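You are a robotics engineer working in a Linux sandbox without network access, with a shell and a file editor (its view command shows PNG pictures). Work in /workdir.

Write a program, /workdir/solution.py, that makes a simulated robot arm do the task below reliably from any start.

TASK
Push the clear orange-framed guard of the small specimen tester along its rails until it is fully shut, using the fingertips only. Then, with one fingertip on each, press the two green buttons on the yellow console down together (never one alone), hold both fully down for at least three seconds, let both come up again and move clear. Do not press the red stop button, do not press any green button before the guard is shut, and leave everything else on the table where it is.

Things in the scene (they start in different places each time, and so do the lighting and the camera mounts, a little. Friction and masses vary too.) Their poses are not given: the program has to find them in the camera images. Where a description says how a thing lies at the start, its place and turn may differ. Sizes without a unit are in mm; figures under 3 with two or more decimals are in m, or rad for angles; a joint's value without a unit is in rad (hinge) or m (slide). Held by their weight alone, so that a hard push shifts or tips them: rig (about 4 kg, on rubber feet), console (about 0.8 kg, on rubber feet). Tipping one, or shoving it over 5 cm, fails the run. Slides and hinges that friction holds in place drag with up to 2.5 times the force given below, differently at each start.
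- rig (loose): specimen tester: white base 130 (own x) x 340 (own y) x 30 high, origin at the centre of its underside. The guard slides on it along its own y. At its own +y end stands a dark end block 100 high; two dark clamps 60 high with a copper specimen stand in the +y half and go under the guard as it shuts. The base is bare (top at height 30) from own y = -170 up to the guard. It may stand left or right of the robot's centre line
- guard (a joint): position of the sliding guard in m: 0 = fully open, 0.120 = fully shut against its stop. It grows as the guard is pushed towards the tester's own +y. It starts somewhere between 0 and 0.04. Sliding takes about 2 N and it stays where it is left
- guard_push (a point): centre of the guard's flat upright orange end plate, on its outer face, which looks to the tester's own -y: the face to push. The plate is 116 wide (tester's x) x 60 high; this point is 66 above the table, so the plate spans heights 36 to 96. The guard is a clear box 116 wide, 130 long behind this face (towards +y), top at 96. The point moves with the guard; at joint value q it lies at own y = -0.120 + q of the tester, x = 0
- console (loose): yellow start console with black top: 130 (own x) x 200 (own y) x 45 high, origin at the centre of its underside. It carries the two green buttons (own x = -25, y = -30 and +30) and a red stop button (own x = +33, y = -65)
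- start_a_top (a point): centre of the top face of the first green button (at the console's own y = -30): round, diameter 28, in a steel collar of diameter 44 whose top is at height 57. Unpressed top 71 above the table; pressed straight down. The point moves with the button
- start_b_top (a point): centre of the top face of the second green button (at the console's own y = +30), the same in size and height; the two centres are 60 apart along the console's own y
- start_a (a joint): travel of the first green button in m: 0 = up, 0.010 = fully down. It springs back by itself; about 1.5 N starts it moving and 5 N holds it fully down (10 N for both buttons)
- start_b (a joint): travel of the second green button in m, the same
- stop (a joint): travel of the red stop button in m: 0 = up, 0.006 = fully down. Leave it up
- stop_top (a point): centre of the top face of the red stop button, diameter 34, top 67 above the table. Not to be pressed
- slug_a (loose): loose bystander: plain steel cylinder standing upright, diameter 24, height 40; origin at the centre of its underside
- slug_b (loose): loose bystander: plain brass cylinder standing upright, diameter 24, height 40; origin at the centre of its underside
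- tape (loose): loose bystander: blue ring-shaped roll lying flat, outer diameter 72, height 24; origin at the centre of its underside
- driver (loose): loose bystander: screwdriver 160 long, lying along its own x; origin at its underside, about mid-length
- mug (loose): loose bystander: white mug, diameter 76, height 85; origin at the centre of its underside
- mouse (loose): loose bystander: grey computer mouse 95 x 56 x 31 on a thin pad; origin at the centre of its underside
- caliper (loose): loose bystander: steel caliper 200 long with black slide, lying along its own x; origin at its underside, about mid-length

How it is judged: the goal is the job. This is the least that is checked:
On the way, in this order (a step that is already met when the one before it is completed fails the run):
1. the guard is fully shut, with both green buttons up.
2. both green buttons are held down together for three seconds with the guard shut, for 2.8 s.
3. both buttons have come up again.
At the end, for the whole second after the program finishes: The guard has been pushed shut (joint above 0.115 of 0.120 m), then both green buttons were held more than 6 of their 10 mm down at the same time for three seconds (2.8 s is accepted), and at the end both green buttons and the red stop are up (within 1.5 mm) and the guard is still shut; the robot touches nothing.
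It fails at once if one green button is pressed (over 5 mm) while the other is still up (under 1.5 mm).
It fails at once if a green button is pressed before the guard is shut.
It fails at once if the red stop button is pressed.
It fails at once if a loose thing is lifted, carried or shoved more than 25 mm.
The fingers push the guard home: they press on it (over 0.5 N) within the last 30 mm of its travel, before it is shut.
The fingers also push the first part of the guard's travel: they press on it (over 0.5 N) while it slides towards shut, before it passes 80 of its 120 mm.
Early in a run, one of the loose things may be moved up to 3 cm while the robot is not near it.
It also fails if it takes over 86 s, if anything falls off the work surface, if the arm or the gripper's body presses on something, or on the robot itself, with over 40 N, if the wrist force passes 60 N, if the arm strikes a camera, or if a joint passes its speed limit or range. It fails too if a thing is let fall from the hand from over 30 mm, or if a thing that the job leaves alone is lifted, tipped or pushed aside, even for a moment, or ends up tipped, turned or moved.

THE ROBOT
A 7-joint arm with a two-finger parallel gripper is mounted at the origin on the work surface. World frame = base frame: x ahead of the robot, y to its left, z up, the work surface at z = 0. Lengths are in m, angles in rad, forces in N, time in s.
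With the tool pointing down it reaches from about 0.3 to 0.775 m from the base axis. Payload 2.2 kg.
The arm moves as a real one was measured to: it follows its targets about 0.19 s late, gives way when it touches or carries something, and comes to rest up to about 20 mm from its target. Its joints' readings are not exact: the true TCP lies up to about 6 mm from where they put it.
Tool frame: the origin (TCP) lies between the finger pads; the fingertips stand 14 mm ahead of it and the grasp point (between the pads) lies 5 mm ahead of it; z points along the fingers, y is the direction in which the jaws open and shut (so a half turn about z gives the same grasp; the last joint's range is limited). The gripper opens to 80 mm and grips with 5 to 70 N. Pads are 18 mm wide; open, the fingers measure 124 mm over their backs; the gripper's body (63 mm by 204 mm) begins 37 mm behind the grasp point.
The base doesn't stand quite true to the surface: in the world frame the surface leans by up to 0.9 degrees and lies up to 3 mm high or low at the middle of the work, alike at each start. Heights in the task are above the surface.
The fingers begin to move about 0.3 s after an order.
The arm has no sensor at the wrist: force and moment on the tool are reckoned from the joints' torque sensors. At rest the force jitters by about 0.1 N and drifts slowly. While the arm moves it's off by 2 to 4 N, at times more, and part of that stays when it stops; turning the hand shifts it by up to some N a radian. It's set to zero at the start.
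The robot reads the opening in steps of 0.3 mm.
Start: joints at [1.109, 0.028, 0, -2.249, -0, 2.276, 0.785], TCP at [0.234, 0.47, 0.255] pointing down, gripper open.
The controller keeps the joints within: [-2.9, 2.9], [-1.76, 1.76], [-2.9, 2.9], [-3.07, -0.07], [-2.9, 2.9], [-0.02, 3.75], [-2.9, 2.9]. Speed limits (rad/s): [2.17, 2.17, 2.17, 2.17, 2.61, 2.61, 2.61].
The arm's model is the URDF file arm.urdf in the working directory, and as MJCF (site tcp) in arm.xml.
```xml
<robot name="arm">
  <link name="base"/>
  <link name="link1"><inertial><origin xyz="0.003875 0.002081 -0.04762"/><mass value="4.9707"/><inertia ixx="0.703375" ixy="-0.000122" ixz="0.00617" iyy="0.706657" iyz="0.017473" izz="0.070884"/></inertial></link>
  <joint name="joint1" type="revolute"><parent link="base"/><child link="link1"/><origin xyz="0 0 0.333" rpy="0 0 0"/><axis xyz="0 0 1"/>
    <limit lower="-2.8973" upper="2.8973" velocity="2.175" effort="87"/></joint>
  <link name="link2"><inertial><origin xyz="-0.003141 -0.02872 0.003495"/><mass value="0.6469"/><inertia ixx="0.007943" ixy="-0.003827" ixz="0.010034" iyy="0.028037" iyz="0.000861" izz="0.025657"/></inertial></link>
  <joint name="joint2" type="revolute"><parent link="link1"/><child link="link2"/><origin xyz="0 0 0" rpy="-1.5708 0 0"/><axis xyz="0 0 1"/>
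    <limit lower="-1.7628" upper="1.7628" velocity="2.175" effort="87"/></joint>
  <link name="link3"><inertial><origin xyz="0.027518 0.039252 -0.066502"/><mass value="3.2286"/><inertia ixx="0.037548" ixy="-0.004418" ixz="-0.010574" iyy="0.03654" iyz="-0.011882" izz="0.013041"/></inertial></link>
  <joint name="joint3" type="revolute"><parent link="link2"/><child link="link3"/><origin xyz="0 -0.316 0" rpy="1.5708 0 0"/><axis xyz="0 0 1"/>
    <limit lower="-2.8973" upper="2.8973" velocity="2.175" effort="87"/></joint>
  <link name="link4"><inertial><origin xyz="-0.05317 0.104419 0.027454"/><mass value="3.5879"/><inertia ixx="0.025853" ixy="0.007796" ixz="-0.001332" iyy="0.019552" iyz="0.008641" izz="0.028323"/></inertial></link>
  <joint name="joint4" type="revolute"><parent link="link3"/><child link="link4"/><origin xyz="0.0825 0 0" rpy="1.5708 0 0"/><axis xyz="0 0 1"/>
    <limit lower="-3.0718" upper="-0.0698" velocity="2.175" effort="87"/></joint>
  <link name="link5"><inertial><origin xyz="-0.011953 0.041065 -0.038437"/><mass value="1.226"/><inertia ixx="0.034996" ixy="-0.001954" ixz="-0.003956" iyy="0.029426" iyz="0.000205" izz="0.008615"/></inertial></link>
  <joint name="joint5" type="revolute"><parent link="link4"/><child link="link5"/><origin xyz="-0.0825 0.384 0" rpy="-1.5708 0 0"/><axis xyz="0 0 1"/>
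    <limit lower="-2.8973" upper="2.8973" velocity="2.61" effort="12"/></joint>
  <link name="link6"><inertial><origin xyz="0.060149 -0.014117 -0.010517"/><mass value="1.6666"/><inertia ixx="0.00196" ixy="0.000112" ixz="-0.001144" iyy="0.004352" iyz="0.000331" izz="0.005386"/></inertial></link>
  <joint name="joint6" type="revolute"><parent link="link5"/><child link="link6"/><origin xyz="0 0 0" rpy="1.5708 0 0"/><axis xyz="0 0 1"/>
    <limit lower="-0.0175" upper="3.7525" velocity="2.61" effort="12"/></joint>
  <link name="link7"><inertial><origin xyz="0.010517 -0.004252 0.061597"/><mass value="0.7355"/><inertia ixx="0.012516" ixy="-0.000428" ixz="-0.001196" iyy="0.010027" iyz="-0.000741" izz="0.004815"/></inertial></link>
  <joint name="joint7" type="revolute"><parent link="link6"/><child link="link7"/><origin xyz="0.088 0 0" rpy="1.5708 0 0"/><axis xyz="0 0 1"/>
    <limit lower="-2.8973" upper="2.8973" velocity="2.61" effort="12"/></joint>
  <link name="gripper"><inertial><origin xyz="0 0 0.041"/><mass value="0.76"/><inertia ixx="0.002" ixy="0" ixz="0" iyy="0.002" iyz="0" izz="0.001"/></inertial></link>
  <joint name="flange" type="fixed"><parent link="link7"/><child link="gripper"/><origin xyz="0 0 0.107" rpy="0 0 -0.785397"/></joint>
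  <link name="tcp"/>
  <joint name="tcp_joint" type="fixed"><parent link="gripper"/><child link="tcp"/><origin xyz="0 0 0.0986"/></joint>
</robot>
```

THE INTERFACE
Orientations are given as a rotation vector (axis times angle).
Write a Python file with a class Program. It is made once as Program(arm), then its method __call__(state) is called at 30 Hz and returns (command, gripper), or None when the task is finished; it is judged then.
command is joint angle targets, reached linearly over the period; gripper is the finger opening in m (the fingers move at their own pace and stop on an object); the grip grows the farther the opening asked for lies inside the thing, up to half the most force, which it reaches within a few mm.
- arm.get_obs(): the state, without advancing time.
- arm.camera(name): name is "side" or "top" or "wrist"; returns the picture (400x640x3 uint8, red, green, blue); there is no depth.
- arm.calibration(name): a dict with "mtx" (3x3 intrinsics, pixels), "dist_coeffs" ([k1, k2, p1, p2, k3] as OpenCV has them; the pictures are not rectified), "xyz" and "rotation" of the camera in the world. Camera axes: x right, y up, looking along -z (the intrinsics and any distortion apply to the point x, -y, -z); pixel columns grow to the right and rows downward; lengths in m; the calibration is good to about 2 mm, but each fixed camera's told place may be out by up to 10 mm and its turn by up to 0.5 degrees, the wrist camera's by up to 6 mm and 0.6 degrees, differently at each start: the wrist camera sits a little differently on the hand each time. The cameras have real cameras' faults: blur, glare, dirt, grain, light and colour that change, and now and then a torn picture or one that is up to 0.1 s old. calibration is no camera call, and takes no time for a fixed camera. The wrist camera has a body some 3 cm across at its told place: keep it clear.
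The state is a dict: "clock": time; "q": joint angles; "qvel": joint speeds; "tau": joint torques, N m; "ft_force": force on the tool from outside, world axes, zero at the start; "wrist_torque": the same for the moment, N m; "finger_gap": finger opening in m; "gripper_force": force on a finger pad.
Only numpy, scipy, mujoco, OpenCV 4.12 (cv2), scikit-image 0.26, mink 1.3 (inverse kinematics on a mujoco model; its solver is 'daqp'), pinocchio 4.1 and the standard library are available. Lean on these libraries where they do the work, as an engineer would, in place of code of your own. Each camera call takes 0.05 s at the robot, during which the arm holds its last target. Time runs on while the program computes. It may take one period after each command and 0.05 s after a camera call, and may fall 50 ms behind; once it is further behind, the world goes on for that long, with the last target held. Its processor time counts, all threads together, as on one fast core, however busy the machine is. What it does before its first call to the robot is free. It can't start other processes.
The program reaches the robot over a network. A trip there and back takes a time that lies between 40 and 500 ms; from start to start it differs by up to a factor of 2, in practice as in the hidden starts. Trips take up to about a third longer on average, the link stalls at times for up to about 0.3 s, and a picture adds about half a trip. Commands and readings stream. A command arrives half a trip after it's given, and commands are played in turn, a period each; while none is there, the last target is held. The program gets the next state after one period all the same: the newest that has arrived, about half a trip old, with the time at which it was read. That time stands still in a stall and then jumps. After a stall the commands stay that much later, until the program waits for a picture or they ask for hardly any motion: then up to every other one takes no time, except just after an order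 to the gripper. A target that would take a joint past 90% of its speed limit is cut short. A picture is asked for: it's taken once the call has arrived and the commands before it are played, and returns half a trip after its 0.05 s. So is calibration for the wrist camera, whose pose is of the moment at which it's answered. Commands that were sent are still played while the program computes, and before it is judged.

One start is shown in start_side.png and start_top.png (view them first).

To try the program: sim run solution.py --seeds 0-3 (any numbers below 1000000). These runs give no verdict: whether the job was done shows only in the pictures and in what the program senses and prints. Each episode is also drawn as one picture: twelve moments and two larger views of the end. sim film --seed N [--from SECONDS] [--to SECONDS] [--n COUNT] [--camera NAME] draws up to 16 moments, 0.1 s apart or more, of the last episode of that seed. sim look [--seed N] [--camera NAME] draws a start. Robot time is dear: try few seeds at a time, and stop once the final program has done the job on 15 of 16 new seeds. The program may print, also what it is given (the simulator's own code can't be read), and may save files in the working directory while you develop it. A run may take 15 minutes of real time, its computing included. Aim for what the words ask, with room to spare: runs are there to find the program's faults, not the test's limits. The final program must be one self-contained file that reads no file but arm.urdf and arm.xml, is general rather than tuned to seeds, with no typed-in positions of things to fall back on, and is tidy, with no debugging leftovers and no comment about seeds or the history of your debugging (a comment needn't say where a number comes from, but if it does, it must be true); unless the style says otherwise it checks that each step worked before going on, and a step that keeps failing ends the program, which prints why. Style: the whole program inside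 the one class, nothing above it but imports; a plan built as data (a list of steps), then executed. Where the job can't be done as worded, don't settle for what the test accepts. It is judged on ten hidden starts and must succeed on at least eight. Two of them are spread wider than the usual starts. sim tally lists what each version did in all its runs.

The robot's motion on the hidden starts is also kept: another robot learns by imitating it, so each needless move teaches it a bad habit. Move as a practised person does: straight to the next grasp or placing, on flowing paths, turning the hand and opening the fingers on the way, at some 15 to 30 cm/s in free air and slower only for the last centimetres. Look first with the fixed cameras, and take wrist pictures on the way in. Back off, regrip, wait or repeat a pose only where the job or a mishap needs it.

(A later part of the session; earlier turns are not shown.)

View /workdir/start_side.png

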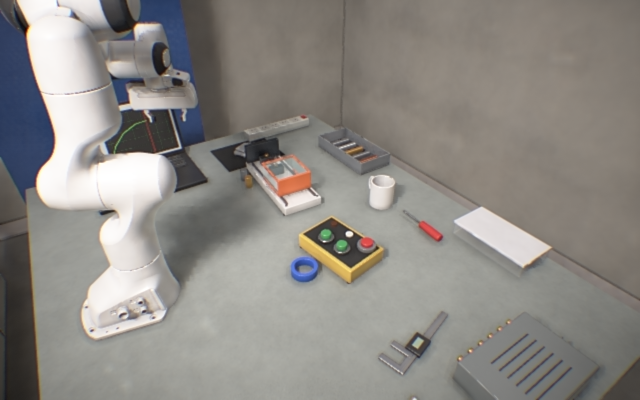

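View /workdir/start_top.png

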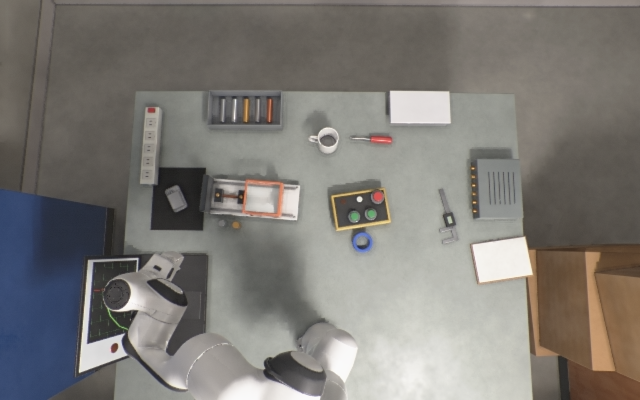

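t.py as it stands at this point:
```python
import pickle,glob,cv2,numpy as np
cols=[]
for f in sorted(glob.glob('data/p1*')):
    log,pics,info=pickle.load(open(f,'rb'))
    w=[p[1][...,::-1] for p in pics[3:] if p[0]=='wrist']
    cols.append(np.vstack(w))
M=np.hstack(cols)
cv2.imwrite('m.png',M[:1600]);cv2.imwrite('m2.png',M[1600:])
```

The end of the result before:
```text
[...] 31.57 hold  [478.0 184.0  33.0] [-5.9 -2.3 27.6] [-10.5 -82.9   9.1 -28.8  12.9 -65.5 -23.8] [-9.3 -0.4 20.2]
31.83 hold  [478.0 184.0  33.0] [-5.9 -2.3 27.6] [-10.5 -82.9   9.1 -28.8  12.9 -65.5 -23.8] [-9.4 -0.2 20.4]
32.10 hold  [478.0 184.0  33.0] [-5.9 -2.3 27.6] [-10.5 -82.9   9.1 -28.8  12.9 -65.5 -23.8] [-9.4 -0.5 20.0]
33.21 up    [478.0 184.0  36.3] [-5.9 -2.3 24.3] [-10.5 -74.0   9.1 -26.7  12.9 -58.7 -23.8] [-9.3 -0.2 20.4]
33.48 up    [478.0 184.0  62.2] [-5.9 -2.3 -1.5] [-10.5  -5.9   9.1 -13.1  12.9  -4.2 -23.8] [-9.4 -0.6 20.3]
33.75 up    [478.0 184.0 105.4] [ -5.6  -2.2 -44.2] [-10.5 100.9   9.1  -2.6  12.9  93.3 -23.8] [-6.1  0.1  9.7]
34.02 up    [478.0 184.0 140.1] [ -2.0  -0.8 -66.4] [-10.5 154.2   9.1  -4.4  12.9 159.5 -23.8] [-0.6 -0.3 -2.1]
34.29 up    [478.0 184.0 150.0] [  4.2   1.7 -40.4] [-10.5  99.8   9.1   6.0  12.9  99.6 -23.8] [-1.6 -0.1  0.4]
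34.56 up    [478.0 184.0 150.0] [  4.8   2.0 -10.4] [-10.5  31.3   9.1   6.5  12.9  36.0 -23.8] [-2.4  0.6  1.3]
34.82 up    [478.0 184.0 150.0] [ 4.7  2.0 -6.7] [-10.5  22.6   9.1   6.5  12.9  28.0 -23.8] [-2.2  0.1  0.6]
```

```bash
cd /workdir; cat > ident.py <<'E'
import pickle,glob,numpy as np,mujoco
from scipy.signal import savgol_filter
np.set_printoptions(precision=3,suppress=True,linewidth=200)
m=mujoco.MjModel.from_xml_path('arm.xml');d=mujoco.MjData(m)
for f in sorted(glob.glob('data/p1*')):
    log,pics,info=pickle.load(open(f,'rb'))
    t=np.array([l[0]['clock'] for l in log]);q=np.array([l[0]['q'] for l in log]);v=np.array([l[0]['qvel'] for l in log]);c=np.array([l[1] for l in log])
    F=np.array([np.r_[l[0]['ft_force'],l[0]['wrist_torque']] for l in log]);tau=np.array([l[0]['tau'] for l in log])
    a=savgol_filter(v,7,2,deriv=1,delta=1/30,axis=0)
    pre=[]
    for i in range(len(t)):
        d.qpos[:]=q[i];d.qvel[:]=v[i];d.qacc[:]=a[i];mujoco.mj_inverse(m,d);full=d.qfrc_inverse.copy()
        J=np.zeros((6,7));mujoco.mj_jacSite(m,d,J[:3],J[3:],0)
        d.qvel[:]=0;d.qacc[:]=0;mujoco.mj_inverse(m,d);pre.append((J,full-d.qfrc_inverse,tau[i]-d.qfrc_inverse))
    best=None
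    for k in range(2,12):
        A=[];b=[]
        for i in range(40,len(t)):
            if abs(t[i]-t[i-12]-.4)>.05: continue
            J,dyn,tg=pre[i];e=c[i-k]-q[i]
            row=np.column_stack([np.diag(e),J[:3].T@J[:3]@e,J[3:].T@J[3:]@e,-np.diag(v[i]),-J[:3].T@J[:3]@v[i],-J[3:].T@J[3:]@v[i],-np.diag(np.sign(v[i])),np.eye(7)])
            ok=abs(v[i])>.012
            A.append(row[ok]);b.append(tg[ok])
        A=np.vstack(A);b=np.concatenate(b);x=np.linalg.lstsq(A,b,rcond=None)[0];r=np.std(A@x-b)
        if best is None or r<best[0]:best=(r,k,x)
    r,k,x=best;print(f,r,k,'\nK',x[:9],'\nD',x[9:18],'\nfr',x[18:25],'\nb',x[25:])
    # static residual torque under hypothesis
    for i in range(60,len(t),45):
        if abs(v[i]).max()<.004:
            J=pre[i][0];K=np.diag([40,30,50,25,35,25,10.])+J.T@np.diag([400]*3+[15]*3)@J
            print('  ',log[i][3],K@(c[i]-q[i]),F[i])
E
python ident.py
```

```text
data/p1_0.518_0.172.pkl 0.5152515242268049 11 
K [  24.871   59.079 -107.833   41.851   13.658   29.794    8.607  313.899   22.259] 
D [ 4.338 10.097  8.427  8.879  1.534  0.7    0.443 15.895  3.074] 
fr [-0.41   0.47   0.259  0.412 -0.581  0.528  0.078] 
b [ 0.304  0.249  0.846 -0.028 -0.05  -0.342 -0.031]
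   go [-0.218 -0.817  0.501  1.85   0.774 -0.127 -0.349] [-1.876  0.177 -0.238 -0.377  0.484  0.137]
   push [ 1.542 -1.369  1.127  2.301  0.68   0.989 -0.251] [ 1.097  1.348 -0.249 -0.215 -0.025 -0.113]
   held [ 6.11  -1.553  5.293  7.301 -0.435  0.733  0.619] [-12.194 -13.741   7.697  -2.745   2.399   0.499]
   away [-0.476 -1.228  0.299  1.797 -0.575  1.032  0.526] [ 2.947 -2.55  -0.443 -0.499 -0.506 -0.173]
   hold [-0.38   7.247  0.415 -1.257 -0.505  1.462  0.463] [-5.925  1.374 20.721 -0.012  1.454 -0.248]
   up [-0.376  7.236  0.419 -1.254 -0.489  1.458  0.456] [-6.188  1.543 21.585  0.012  1.514 -0.243]
data/p1_0.566_-0.268.pkl 0.4748741606826976 9 
K [  6.503  31.833  35.912  24.08   57.843  23.345  -6.139 311.342   9.909] 
D [  0.778   6.617 -10.986   5.894   6.649   1.142  -1.012  32.578   1.974] 
fr [-0.494 -0.268  0.036 -0.552  0.284  0.139 -0.453] 
b [-0.465 -0.429 -0.75   0.274 -0.099  0.179  0.06 ]
   push [ 0.376 -2.221  1.22   1.08  -0.214  1.162 -0.323] [ 1.037  1.554  0.13  -0.464 -0.194 -0.115]
   away [ 0.546 -1.823  0.549 -0.83  -0.066 -0.601  1.234] [ 0.4    3.349  0.368 -0.436 -0.161 -0.094]
   away [ 0.185 -0.658 -0.705  1.458 -0.323 -0.738  0.543] [-2.508 -0.925 -1.08  -0.017  0.162 -0.101]
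   press [ 0.199  0.108 -0.709  1.287 -0.311  1.249  0.517] [-0.525  1.442  1.137  0.043 -0.091  0.121]
   press [ 0.25   5.147 -0.673 -0.345 -0.327  1.369  0.46 ] [-5.227  0.569 11.325 -0.302  1.072  0.085]
   hold [ 0.276  7.086 -0.652 -1.049 -0.361  1.472  0.397] [-9.183 -0.406 20.04  -0.882  1.917  0.066]
   up [ 0.296 -2.303 -0.607  2.563 -0.368  0.743  0.387] [-9.335 -0.364 20.319 -0.877  1.918  0.044]
data/p1_0.566_0.160.pkl 0.5099238435705361 8 
K [ 84.154  57.457  22.997  16.928  25.006  24.89    5.159 296.807  -8.71 ] 
D [  7.131   7.977 172.639   5.455   2.092   2.21    0.564  28.523  -1.018] 
fr [ 0.059  0.669 -2.294 -0.273 -0.093 -0.252 -0.391] 
b [ 1.362  0.273  2.396  0.074 -0.044 -0.044 -0.069]
   go [ 0.056 -1.022  0.948  1.774  0.797 -0.7   -0.351] [ 1.14  -0.798  2.113 -0.469 -0.054 -0.024]
   push [ 1.937 -1.592  1.628  2.15   0.899  0.981 -0.274] [-0.031 -0.388  0.017 -0.445  0.02  -0.025]
   push [ 2.14  -1.143  1.712  2.668  0.911  0.954  0.569] [-2.409 -5.667  2.173 -1.045  0.199 -0.09 ]
   away [ 4.094 -3.037  3.929  4.506  0.064  0.969  0.506] [ -3.294 -15.134   3.794  -2.688   0.964   0.166]
   away [-0.539 -1.67   0.368 -0.51  -0.717 -0.78   0.542] [ 0.941 -0.328  0.177 -0.469  0.106 -0.013]
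   press [-0.182 -1.205  0.537  1.856 -0.469  1.117  0.528] [-0.034 -2.8    1.093  0.062 -0.009  0.072]
   press [-0.162  2.174  0.571  0.449 -0.476  1.206  0.507] [-3.257 -4.564  3.823  0.284  0.18  -0.036]
   press [-0.157  6.803  0.593 -1.479 -0.484  1.142  0.493] [-5.043 -2.289 12.695  0.367  0.945  0.009]
   hold [-0.156  8.878  0.601 -2.332 -0.4    1.191  0.464] [-7.696 -1.562 19.572  0.383  1.535 -0.016]
   up [-0.086 -3.076  0.635  2.944 -0.379  0.93   0.461] [-8.698 -1.093 18.897  0.448  1.702 -0.03 ]
```

```bash
cd /workdir; cat > ident.py <<'E'
import pickle,glob,numpy as np,mujoco,sys
from scipy.signal import savgol_filter
np.set_printoptions(precision=4,suppress=True,linewidth=200)
m=mujoco.MjModel.from_xml_path('arm.xml');d=mujoco.MjData(m)
for f in sorted(glob.glob('data/p1*')):
    log,pics,info=pickle.load(open(f,'rb'))
    t=np.array([l[0]['clock'] for l in log]);q=np.array([l[0]['q'] for l in log]);v=np.array([l[0]['qvel'] for l in log]);c=np.array([l[1] for l in log])
    tau=np.array([l[0]['tau'] for l in log]);tg=[]
    for i in range(len(t)):
        d.qpos[:]=q[i];d.qvel[:]=0;d.qacc[:]=0;mujoco.mj_inverse(m,d);tg.append(tau[i]-d.qfrc_inverse)
    tg=np.array(tg)
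    good=np.r_[np.zeros(12,bool),abs(t[12:]-t[:-12]-.4)<.04]
    print(f)
    for j in range(7):
        best=None
        for k in range(3,10):
            e=np.roll(c,k,0)[:,j]-q[:,j];ok=good&(abs(v[:,j])>.006)&(abs(v[:,j])<.4)
            if ok.sum()<10: continue
            A=np.column_stack([v[:,j],np.sign(v[:,j]),np.ones(len(t)),tg[:,j]])[ok]
            x=np.linalg.lstsq(A,e[ok],rcond=None)[0];r=np.std(A@x-e[ok])
            if best is None or r<best[0]:best=(r,k,x,ok.sum())
        if best: print(j+1,'res %.4f k %d'%best[:2],best[2],'K %.0f'%(1/best[2][3]),best[3])
E
python ident.py
```

```text
data/p1_0.518_0.172.pkl
1 res 0.0043 k 9 [ 0.148   0.0069 -0.001   0.0041] K 244 243
2 res 0.0069 k 9 [0.1692 0.0149 0.0002 0.0096] K 104 404
3 res 0.0013 k 9 [ 0.2346 -0.0025  0.004   0.0015] K 688 34
4 res 0.0108 k 9 [ 0.2235  0.0186 -0.0055  0.0006] K 1669 323
5 res 0.0046 k 9 [0.1557 0.0031 0.0028 0.0227] K 44 294
6 res 0.0108 k 9 [ 0.1468  0.0294 -0.005  -0.0011] K -883 269
7 res 0.0066 k 9 [0.1457 0.0017 0.0089 0.0702] K 14 259
data/p1_0.566_-0.268.pkl
1 res 0.0025 k 9 [0.1099 0.0028 0.0007 0.0042] K 237 173
2 res 0.0148 k 9 [ 0.1164  0.0247 -0.0115  0.0042] K 237 441
3 res 0.0055 k 9 [ 0.185  -0.0038  0.0042 -0.0012] K -837 83
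4 res 0.0136 k 9 [ 0.1789  0.0109 -0.0239  0.0102] K 98 249
5 res 0.0023 k 9 [0.108  0.0025 0.0014 0.0178] K 56 180
6 res 0.0085 k 9 [ 0.1323  0.0205 -0.006   0.0077] K 130 408
7 res 0.0063 k 9 [ 0.1139  0.0207  0.0084 -0.0038] K -264 109
data/p1_0.566_0.160.pkl
1 res 0.0033 k 7 [ 0.1182  0.0086 -0.004   0.0033] K 303 252
2 res 0.0071 k 8 [ 0.1349  0.0153 -0.0037  0.005 ] K 200 392
3 res 0.0022 k 9 [-0.0489  0.001   0.0038  0.0002] K 4961 49
4 res 0.0086 k 9 [ 0.1642  0.0146 -0.0052  0.0023] K 431 303
5 res 0.0026 k 8 [0.0941 0.0054 0.0011 0.02  ] K 50 175
6 res 0.0078 k 9 [ 0.0737  0.023  -0.0083  0.004 ] K 248 318
7 res 0.0091 k 9 [0.075  0.0236 0.0089 0.006 ] K 166 240
```

```bash
cd /workdir; cat > t.py <<'E'
import pickle,glob,cv2,numpy as np,mujoco
np.set_printoptions(precision=1,suppress=True,linewidth=200,floatmode='fixed')
m=mujoco.MjModel.from_xml_path('arm.xml');d=mujoco.MjData(m)
def fk(q):
    d.qpos[:]=q;mujoco.mj_kinematics(m,d);R=d.site_xmat[0].reshape(3,3).copy();return d.site_xpos[0]+.014*R[:,2],R
rows=[]
for f in sorted(glob.glob('data/p1*')):
    log,pics,info=pickle.load(open(f,'rb'))
    s=[p[1][100:340,200:520,::-1] for p in pics if p[0]=='side']
    rows.append(cv2.resize(np.hstack([s[0],s[2],cv2.absdiff(s[0],s[2])*2]),None,fx=2,fy=2,interpolation=cv2.INTER_CUBIC))
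    g=info['g'];u=np.array([-np.sin(g[2]),np.cos(g[2]),0]);w=np.cross(u,[0,0,1]);print(f)
    L=[l for l in log if l[3] in('push','creep','held')]
    for st,q,pose,tag in L[:1]+L[30::4]:
        p,R=fk(st['q']);p=p-np.r_[g[:2],0]+.065*u
        print('%.2f'%st['clock'],np.array([p@u,p@w,p[2]])*1e3,np.array([st['ft_force']@u,st['ft_force']@w,st['ft_force'][2]]))
    def tg(st):
        d.qpos[:]=st['q'];d.qvel[:]=0;d.qacc[:]=0;mujoco.mj_inverse(m,d);return st['tau']-d.qfrc_inverse
    for a,b in (('push','held'),('press','hold')):
        A=[l for l in log if l[3]==a][0];B=[l for l in log if l[3]==b][-1]
        print(a,'dtau',tg(B[0])-tg(A[0]),'derr',1e3*((B[1]-B[0]['q'])-(A[1]-A[0]['q'])))
cv2.imwrite('m.png',np.vstack(rows))
E
python t.py
```

View /workdir/m.png

```text
data/p1_0.518_0.172.pkl
8.30 [-38.9  -3.5  67.6] [ 1.9  0.7 -0.5]
9.94 [-13.7  -4.4  70.7] [-1.9 -0.1  2.0]
10.07 [-0.6 -4.4 70.6] [-4.1 -1.6  2.0]
10.22 [14.1 -4.3 70.5] [-4.1 -0.3  0.9]
10.32 [24.9 -4.2 70.4] [-3.4 -0.2  2.4]
10.47 [36.2 -4.0 70.2] [-1.7 -0.9  1.9]
10.62 [41.2 -3.9 70.1] [-2.0 -2.0  2.9]
10.75 [42.0 -3.8 70.0] [-2.3 -2.3  2.9]
10.88 [42.0 -3.8 70.0] [-2.2 -2.0  3.3]
11.02 [42.0 -3.8 70.0] [-2.3 -1.9  2.9]
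11.15 [42.0 -3.8 70.1] [-2.5 -2.1  2.6]
11.27 [42.7 -3.8 70.1] [-2.8 -2.4  2.4]
11.41 [44.8 -3.8 70.1] [-2.9 -2.4  2.0]
11.55 [47.7 -3.8 70.1] [-2.2 -2.3  1.8]
11.68 [50.5 -3.8 70.0] [-2.4 -2.1  2.2]
11.81 [53.1 -3.8 70.0] [-2.4 -1.6  1.7]
11.93 [55.5 -3.7 70.0] [-1.9 -0.7  1.7]
12.08 [58.5 -3.7 70.0] [-2.5 -1.0  1.5]
12.20 [60.8 -3.7 70.0] [-2.3 -0.9  1.1]
12.34 [63.6 -3.6 69.9] [-2.0 -2.0  1.7]
12.48 [66.4 -3.6 69.9] [-2.0 -1.4  1.9]
12.62 [69.0 -3.6 69.9] [-1.8 -1.4  1.8]
12.74 [71.5 -3.6 69.9] [-1.5 -1.5  1.8]
12.88 [74.3 -3.5 69.8] [-1.4 -1.2  2.1]
13.00 [76.6 -3.5 69.8] [-1.9 -0.6  2.1]
13.14 [79.4 -3.5 69.8] [-2.2 -0.5  2.4]
13.28 [82.2 -3.4 69.8] [-3.4 -0.9  2.0]
13.41 [84.7 -3.4 69.8] [-3.3 -2.3  2.3]
13.53 [87.0 -3.4 69.7] [-2.8 -3.0  2.7]
13.68 [88.0 -3.4 69.6] [-6.7 -3.1  4.4]
13.81 [88.1 -3.4 69.7] [-7.7 -3.6  4.4]
13.95 [88.2 -3.4 69.7] [-8.7 -4.2  4.7]
14.08 [88.3 -3.4 69.7] [-10.0  -4.2   5.1]
14.22 [88.4 -3.4 69.7] [-11.6  -4.6   5.7]
14.34 [88.4 -3.4 69.7] [-13.1  -5.0   6.1]
14.48 [88.5 -3.5 69.7] [-14.7  -5.1   6.8]
14.61 [88.5 -3.5 69.8] [-16.3  -5.4   7.3]
14.75 [88.5 -3.5 69.8] [-17.4  -6.0   7.6]
14.88 [88.5 -3.4 69.8] [-17.4  -6.2   7.6]
15.01 [88.5 -3.4 69.8] [-17.3  -6.2   7.7]
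15.12 [88.5 -3.4 69.8] [-17.3  -6.2   7.7]
15.28 [88.5 -3.4 69.8] [-17.2  -6.0   7.7]
push dtau [ 5.3  0.0  4.4  6.5 -1.4  0.0  1.1] derr [ 27.6  45.0   0.6  67.0 -35.5 -15.0  77.1]
press dtau [-0.5  9.5 -0.7 -4.1 -0.1 -0.1 -0.1] derr [ 0.0 79.8 -0.2 20.9  2.2 53.1 -3.7]
data/p1_0.566_-0.268.pkl
7.97 [-29.4  -3.2  65.8] [0.9 1.8 0.1]
9.51 [-16.4   0.5  62.9] [-4.0  1.4  2.9]
9.64 [-2.2  1.0 62.7] [-3.1  1.7  2.5]
9.78 [12.8  1.3 62.5] [-1.6  0.6  2.4]
9.91 [25.3  1.5 62.4] [-1.3  0.9  0.0]
10.04 [33.3  1.6 62.3] [-2.6  2.6 -0.7]
10.18 [36.9  1.6 62.2] [-2.9  4.1 -0.3]
10.31 [37.8  1.6 62.2] [-3.0  4.3 -0.8]
10.44 [37.8  1.6 62.2] [-3.4  4.5 -0.3]
10.57 [37.9  1.6 62.2] [-3.3  4.2 -0.4]
10.71 [38.2  1.6 62.1] [-3.6  4.4 -0.3]
10.84 [39.7  1.7 62.1] [-3.7  4.8 -0.1]
10.97 [42.0  1.8 62.1] [-3.5  5.1  0.1]
11.11 [44.7  1.9 62.0] [-3.0  5.5 -1.0]
11.24 [47.4  1.9 62.0] [-3.6  4.6 -1.2]
11.37 [49.9  2.0 61.9] [-4.0  5.4 -0.8]
11.51 [52.7  2.1 61.9] [-4.5  5.5 -0.7]
11.64 [55.4  2.1 61.8] [-4.2  5.4 -0.9]
11.78 [58.1  2.2 61.8] [-3.9  5.1 -1.9]
11.91 [60.7  2.3 61.7] [-4.4  4.9 -1.6]
12.04 [63.4  2.4 61.7] [-5.2  4.9 -1.2]
12.18 [66.2  2.4 61.6] [-4.9  4.8 -1.4]
12.32 [67.8  2.6 61.7] [-6.2  4.6 -1.1]
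12.45 [67.9  2.6 61.7] [-7.4  4.8 -0.8]
12.57 [68.0  2.6 61.7] [-8.0  4.9 -0.6]
12.72 [68.1  2.7 61.7] [-9.1  4.8 -0.7]
12.84 [68.2  2.7 61.7] [-10.2   5.1  -1.1]
12.97 [68.3  2.7 61.7] [-11.7   5.2  -1.4]
13.11 [68.4  2.8 61.7] [-12.8   5.1  -1.4]
13.24 [68.8  2.7 61.7] [-13.1   4.8  -1.0]
13.38 [71.4  2.3 61.7] [-12.4   4.9  -0.7]
13.51 [74.6  1.8 61.7] [-11.1   5.1   0.2]
13.65 [76.8  1.5 61.6] [-11.3   5.4  -1.2]
13.78 [77.3  1.4 61.6] [-11.1   5.8  -1.6]
13.91 [77.3  1.4 61.6] [-11.4   5.7  -1.4]
14.05 [77.3  1.4 61.6] [-11.1   5.8  -1.5]
push dtau [ 4.4  0.4  2.3 -6.9  1.3 -2.6  0.7] derr [ 31.1 -62.7 -12.4 -95.4  31.3 -15.1  33.1]
press dtau [-0.2  7.3 -0.2 -2.3  0.0  0.5 -0.1] derr [-0.1 79.1 -0.0 22.0 -0.0 50.8 -4.8]
data/p1_0.566_0.160.pkl
7.65 [-38.7  -5.3  67.1] [-0.5 -0.1  0.1]
9.06 [-0.1 -6.3 68.9] [-5.3  0.6  0.2]
9.19 [12.1 -6.3 68.8] [-6.9  0.1 -0.1]
9.32 [24.8 -6.4 68.7] [-6.1  0.1 -0.0]
9.46 [34.4 -6.3 68.5] [-5.6 -0.4  1.7]
9.58 [38.7 -6.3 68.5] [-5.8 -1.4  1.5]
9.72 [39.2 -6.3 68.4] [-6.0 -1.7  1.8]
9.86 [39.2 -6.3 68.4] [-5.8 -1.6  2.0]
9.99 [39.2 -6.3 68.4] [-5.7 -1.7  2.0]
10.12 [39.2 -6.3 68.4] [-5.9 -1.7  2.3]
10.26 [39.5 -6.3 68.5] [-6.5 -1.8  1.7]
10.38 [40.8 -6.3 68.5] [-5.9 -1.6  1.6]
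10.53 [43.6 -6.3 68.4] [-6.4 -1.7  0.8]
10.66 [46.6 -6.3 68.4] [-5.7 -0.7  0.9]
10.79 [49.5 -6.3 68.4] [-6.0 -0.5  0.9]
10.93 [52.2 -6.3 68.3] [-6.9 -0.2  0.3]
11.06 [54.8 -6.4 68.3] [-7.0  0.0  0.2]
11.19 [57.4 -6.4 68.3] [-6.7  0.0  0.8]
11.32 [60.1 -6.4 68.2] [-6.8 -0.2  1.5]
11.45 [62.6 -6.4 68.2] [-6.9 -0.9  1.3]
11.59 [65.5 -6.4 68.2] [-6.3 -0.6  0.6]
11.72 [68.2 -6.4 68.1] [-6.8 -0.1  1.1]
11.86 [70.9 -6.4 68.1] [-6.1  0.3  1.2]
11.99 [73.5 -6.4 68.1] [-6.1  0.5  2.0]
12.12 [76.2 -6.4 68.1] [-6.1  0.8  0.7]
12.26 [78.9 -6.4 68.0] [-6.2  0.6  0.6]
12.39 [81.5 -6.4 68.0] [-9.6  0.2  2.3]
12.53 [81.5 -6.4 67.9] [-9.1 -0.0  2.5]
12.66 [81.6 -6.4 67.9] [-10.5  -0.2   2.6]
12.79 [81.7 -6.5 67.9] [-11.9  -0.5   2.5]
12.92 [81.8 -6.5 67.9] [-13.1  -0.8   3.0]
13.06 [81.9 -6.5 67.9] [-14.4  -0.9   3.2]
13.19 [81.9 -6.5 67.9] [-15.7  -1.5   3.7]
13.32 [81.9 -6.5 67.9] [-15.8  -1.6   4.0]
13.45 [81.9 -6.5 67.9] [-15.7  -1.8   4.0]
13.59 [81.9 -6.5 67.9] [-15.9  -1.9   4.0]
13.72 [81.9 -6.5 67.9] [-15.6  -1.7   3.9]
13.85 [81.9 -6.5 67.9] [-15.8  -1.8   4.2]
push dtau [ 7.9  0.5  6.8  2.4 -1.1 -0.5  0.8] derr [ 31.4  25.8   5.8  38.8 -25.5   2.1  74.3]
press dtau [ 1.1 10.4  1.0 -4.2 -0.0  0.0 -0.1] derr [ 0.0 67.6 -0.2 21.1  2.2 43.5 -3.6]
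```

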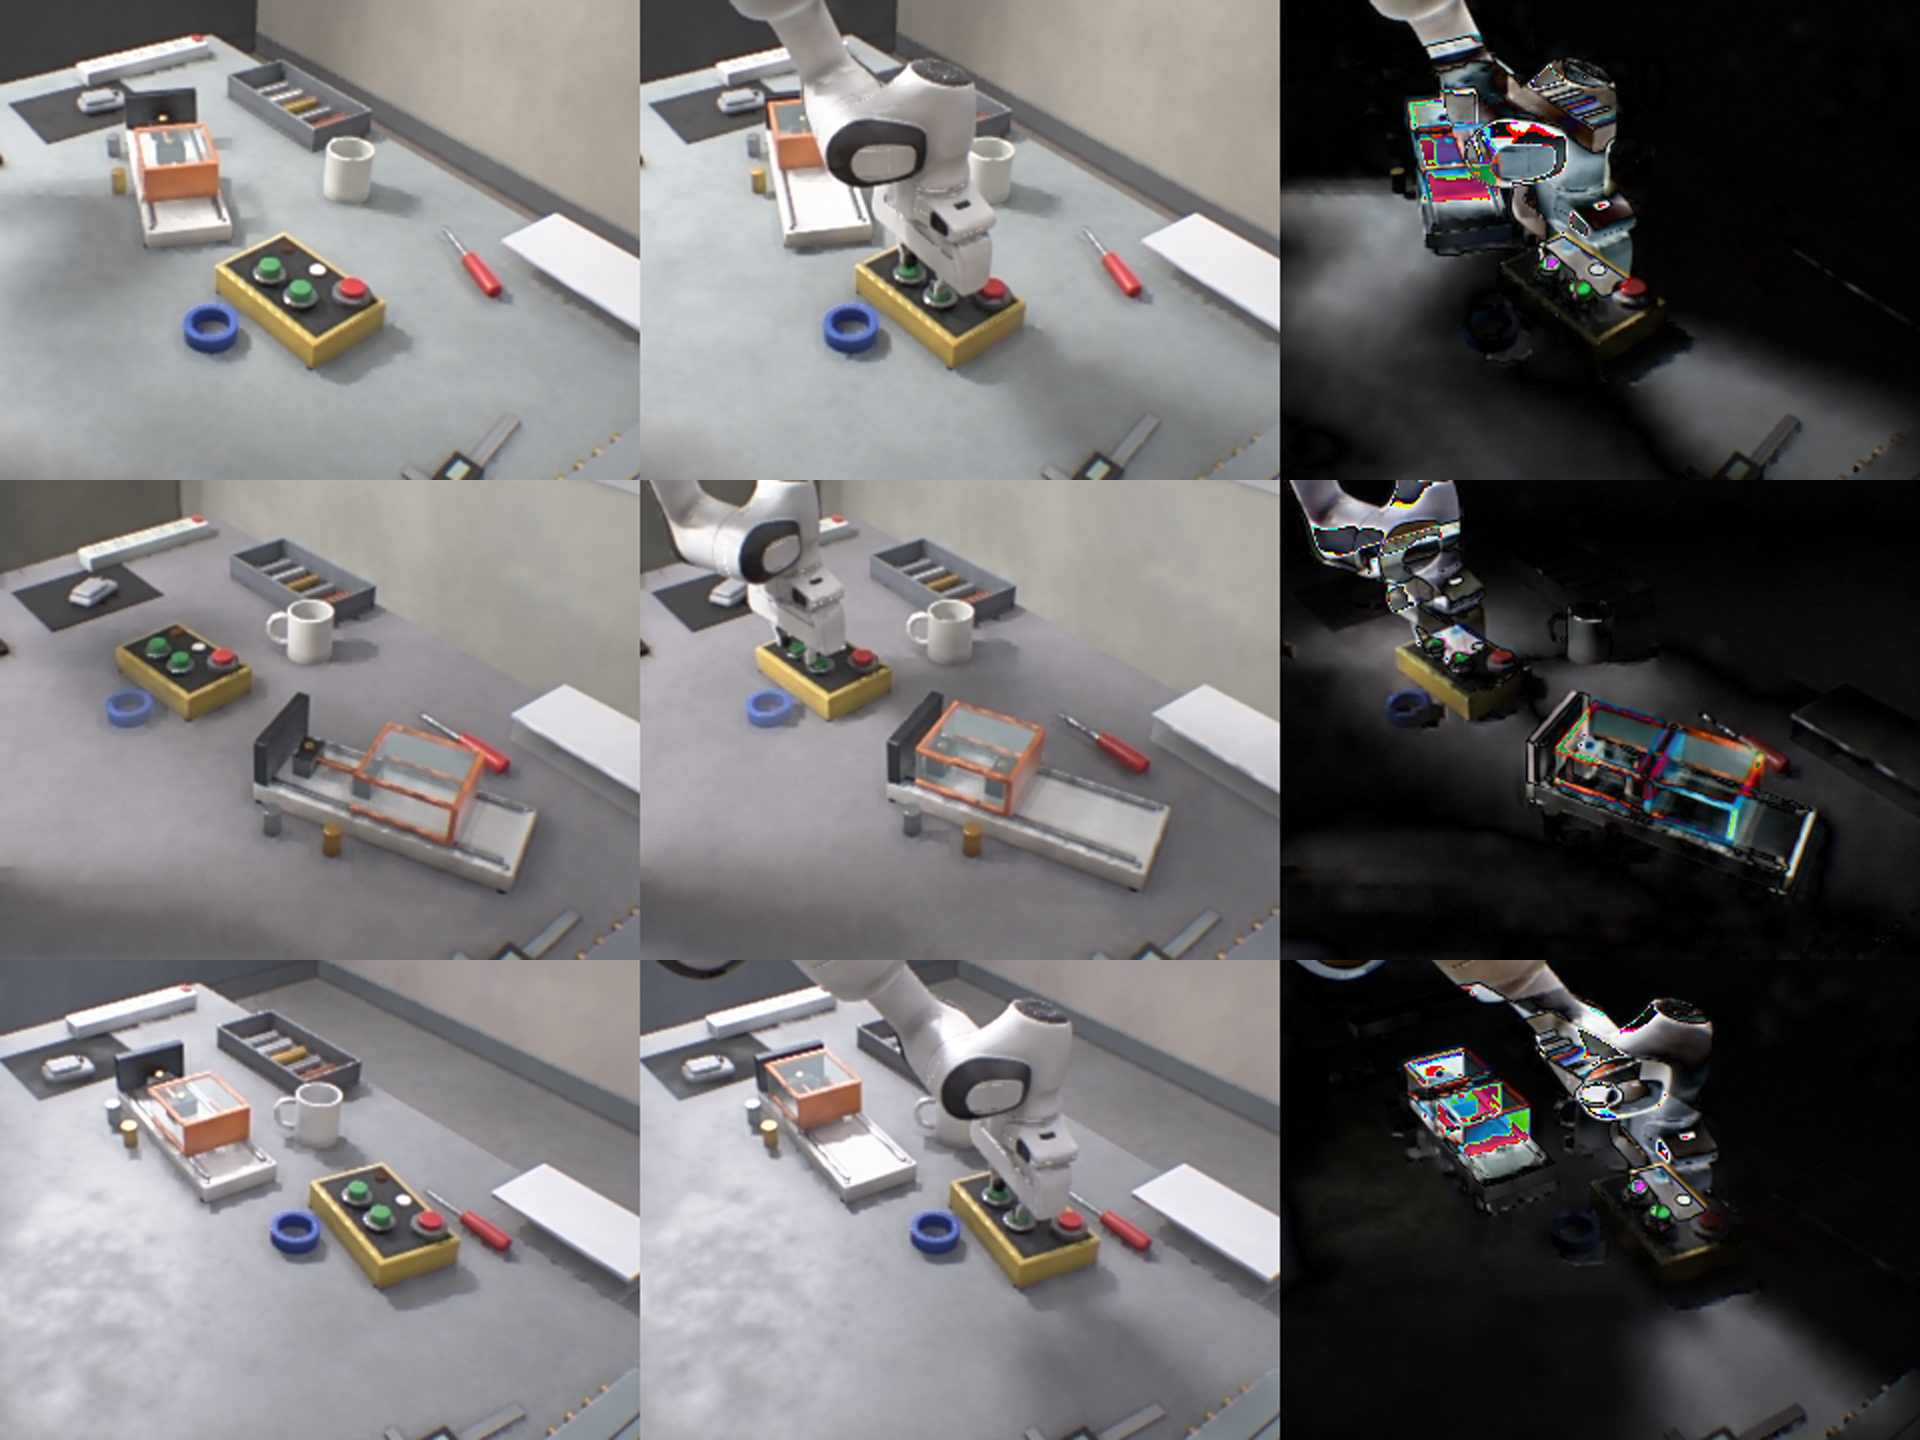

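```bash
cd /workdir; cat > ident.py <<'E'
import pickle,glob,numpy as np,mujoco,sys
np.set_printoptions(precision=3,suppress=True,linewidth=200)
m=mujoco.MjModel.from_xml_path('arm.xml');d=mujoco.MjData(m)
Kq=np.array([40,30,50,25,35,25,10.]);Dq=np.array([4,6,5,5,3,2,1.])
for f in sorted(glob.glob('data/p1*')):
    log,pics,info=pickle.load(open(f,'rb'))
    t=np.array([l[0]['clock'] for l in log]);q=np.array([l[0]['q'] for l in log]);v=np.array([l[0]['qvel'] for l in log]);c=np.array([l[1] for l in log])
    tau=np.array([l[0]['tau'] for l in log]);tg=[];Js=[]
    for i in range(len(t)):
        d.qpos[:]=q[i];d.qvel[:]=0;d.qacc[:]=0;mujoco.mj_inverse(m,d);tg.append(tau[i]-d.qfrc_inverse)
        J=np.zeros((6,7));mujoco.mj_jacSite(m,d,J[:3],J[3:],0);Js.append(J)
    tg=np.array(tg)
    good=np.r_[np.zeros(14,bool),abs(t[14:]-t[:-14]-14/30)<.04]
    best=None
    for k in range(4,14):
        A=[];b=[]
        for i in np.where(good&(abs(v).max(1)<.25))[0]:
            J=Js[i];e=c[i-k]-q[i];P=J[:3].T@J[:3];Q=J[3:].T@J[3:]
            row=np.column_stack([Kq*e,P@e,Q@e,-Dq*v[i],-P@v[i],-Q@v[i],-np.diag(np.sign(v[i])),np.eye(7)])
            ok=abs(v[i])>.006;A.append(row[ok]);b.append(tg[i][ok])
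        A=np.vstack(A);b=np.concatenate(b);x=np.linalg.lstsq(A,b,rcond=None)[0];r=np.std(A@x-b)
        if best is None or r<best[0]:best=(r,k,x)
    r,k,x=best;print(f,r,k,x[:6],'\n fr',x[6:13],'\n b',x[13:])
    # free-air torque needed, by direction
    for j in range(7):
        T=[]
        for i in np.where(good&(abs(v).max(1)<.25)&(abs(v[:,j])>.004))[0]:
            if log[i][3] not in('go','away'):continue
            J=Js[i];e=c[i-k]-q[i];P=J[:3].T@J[:3];Q=J[3:].T@J[3:]
            T.append((np.sign(v[i,j]),(Kq*e+400*P@e+15*Q@e-Dq*v[i]-37*P@v[i]-2*Q@v[i])[j]))
        T=np.array(T).reshape(-1,2);print('  j',j+1,[round(float(np.median(T[T[:,0]==s,1])),2) if (T[:,0]==s).any() else None for s in(-1,1)],end='')
    print()
E
python ident.py
```

```text
data/p1_0.518_0.172.pkl 0.46405642125074864 11 [  1.347 353.235  13.167   0.961  38.189   1.421] 
 fr [-0.142  0.081 -0.288  0.28   0.243  0.439  0.12 ] 
 b [ 0.101  0.07  -0.288 -0.235 -0.202 -0.702 -0.14 ]
  j 1 [-0.35, 0.63]  j 2 [-2.82, -0.78]  j 3 [4.8, None]  j 4 [-0.41, 1.78]  j 5 [-0.69, 0.75]  j 6 [-0.77, 1.11]  j 7 [-0.33, 0.51]
data/p1_0.566_-0.268.pkl 0.4121771905268002 9 [  0.965 359.673  -1.681   0.601  43.403   0.283] 
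 fr [ 0.192 -0.106 -0.418 -0.285 -0.018  0.054 -0.27 ] 
 b [-0.656 -0.302 -1.175  0.246 -0.284  0.159 -0.201]
  j 1 [-0.56, 0.04]  j 2 [-2.31, -0.72]  j 3 [3.51, 0.68]  j 4 [-0.77, 1.92]  j 5 [-0.8, None]  j 6 [-0.77, 1.25]  j 7 [-0.35, 0.54]
data/p1_0.566_0.160.pkl 0.4726842066326189 8 [  0.926 391.648  -8.85    0.843  42.014   1.054] 
 fr [-0.604  0.323  0.767  0.117  0.081 -0.187 -0.287] 
 b [ 1.243  0.582  0.767 -0.251 -0.021 -0.149 -0.086]
  j 1 [-0.39, 0.89]  j 2 [-5.15, -1.19]  j 3 [4.62, 0.83]  j 4 [-0.41, 1.95]  j 5 [-0.75, 0.82]  j 6 [-0.75, 1.22]  j 7 [-0.33, 0.54]
```

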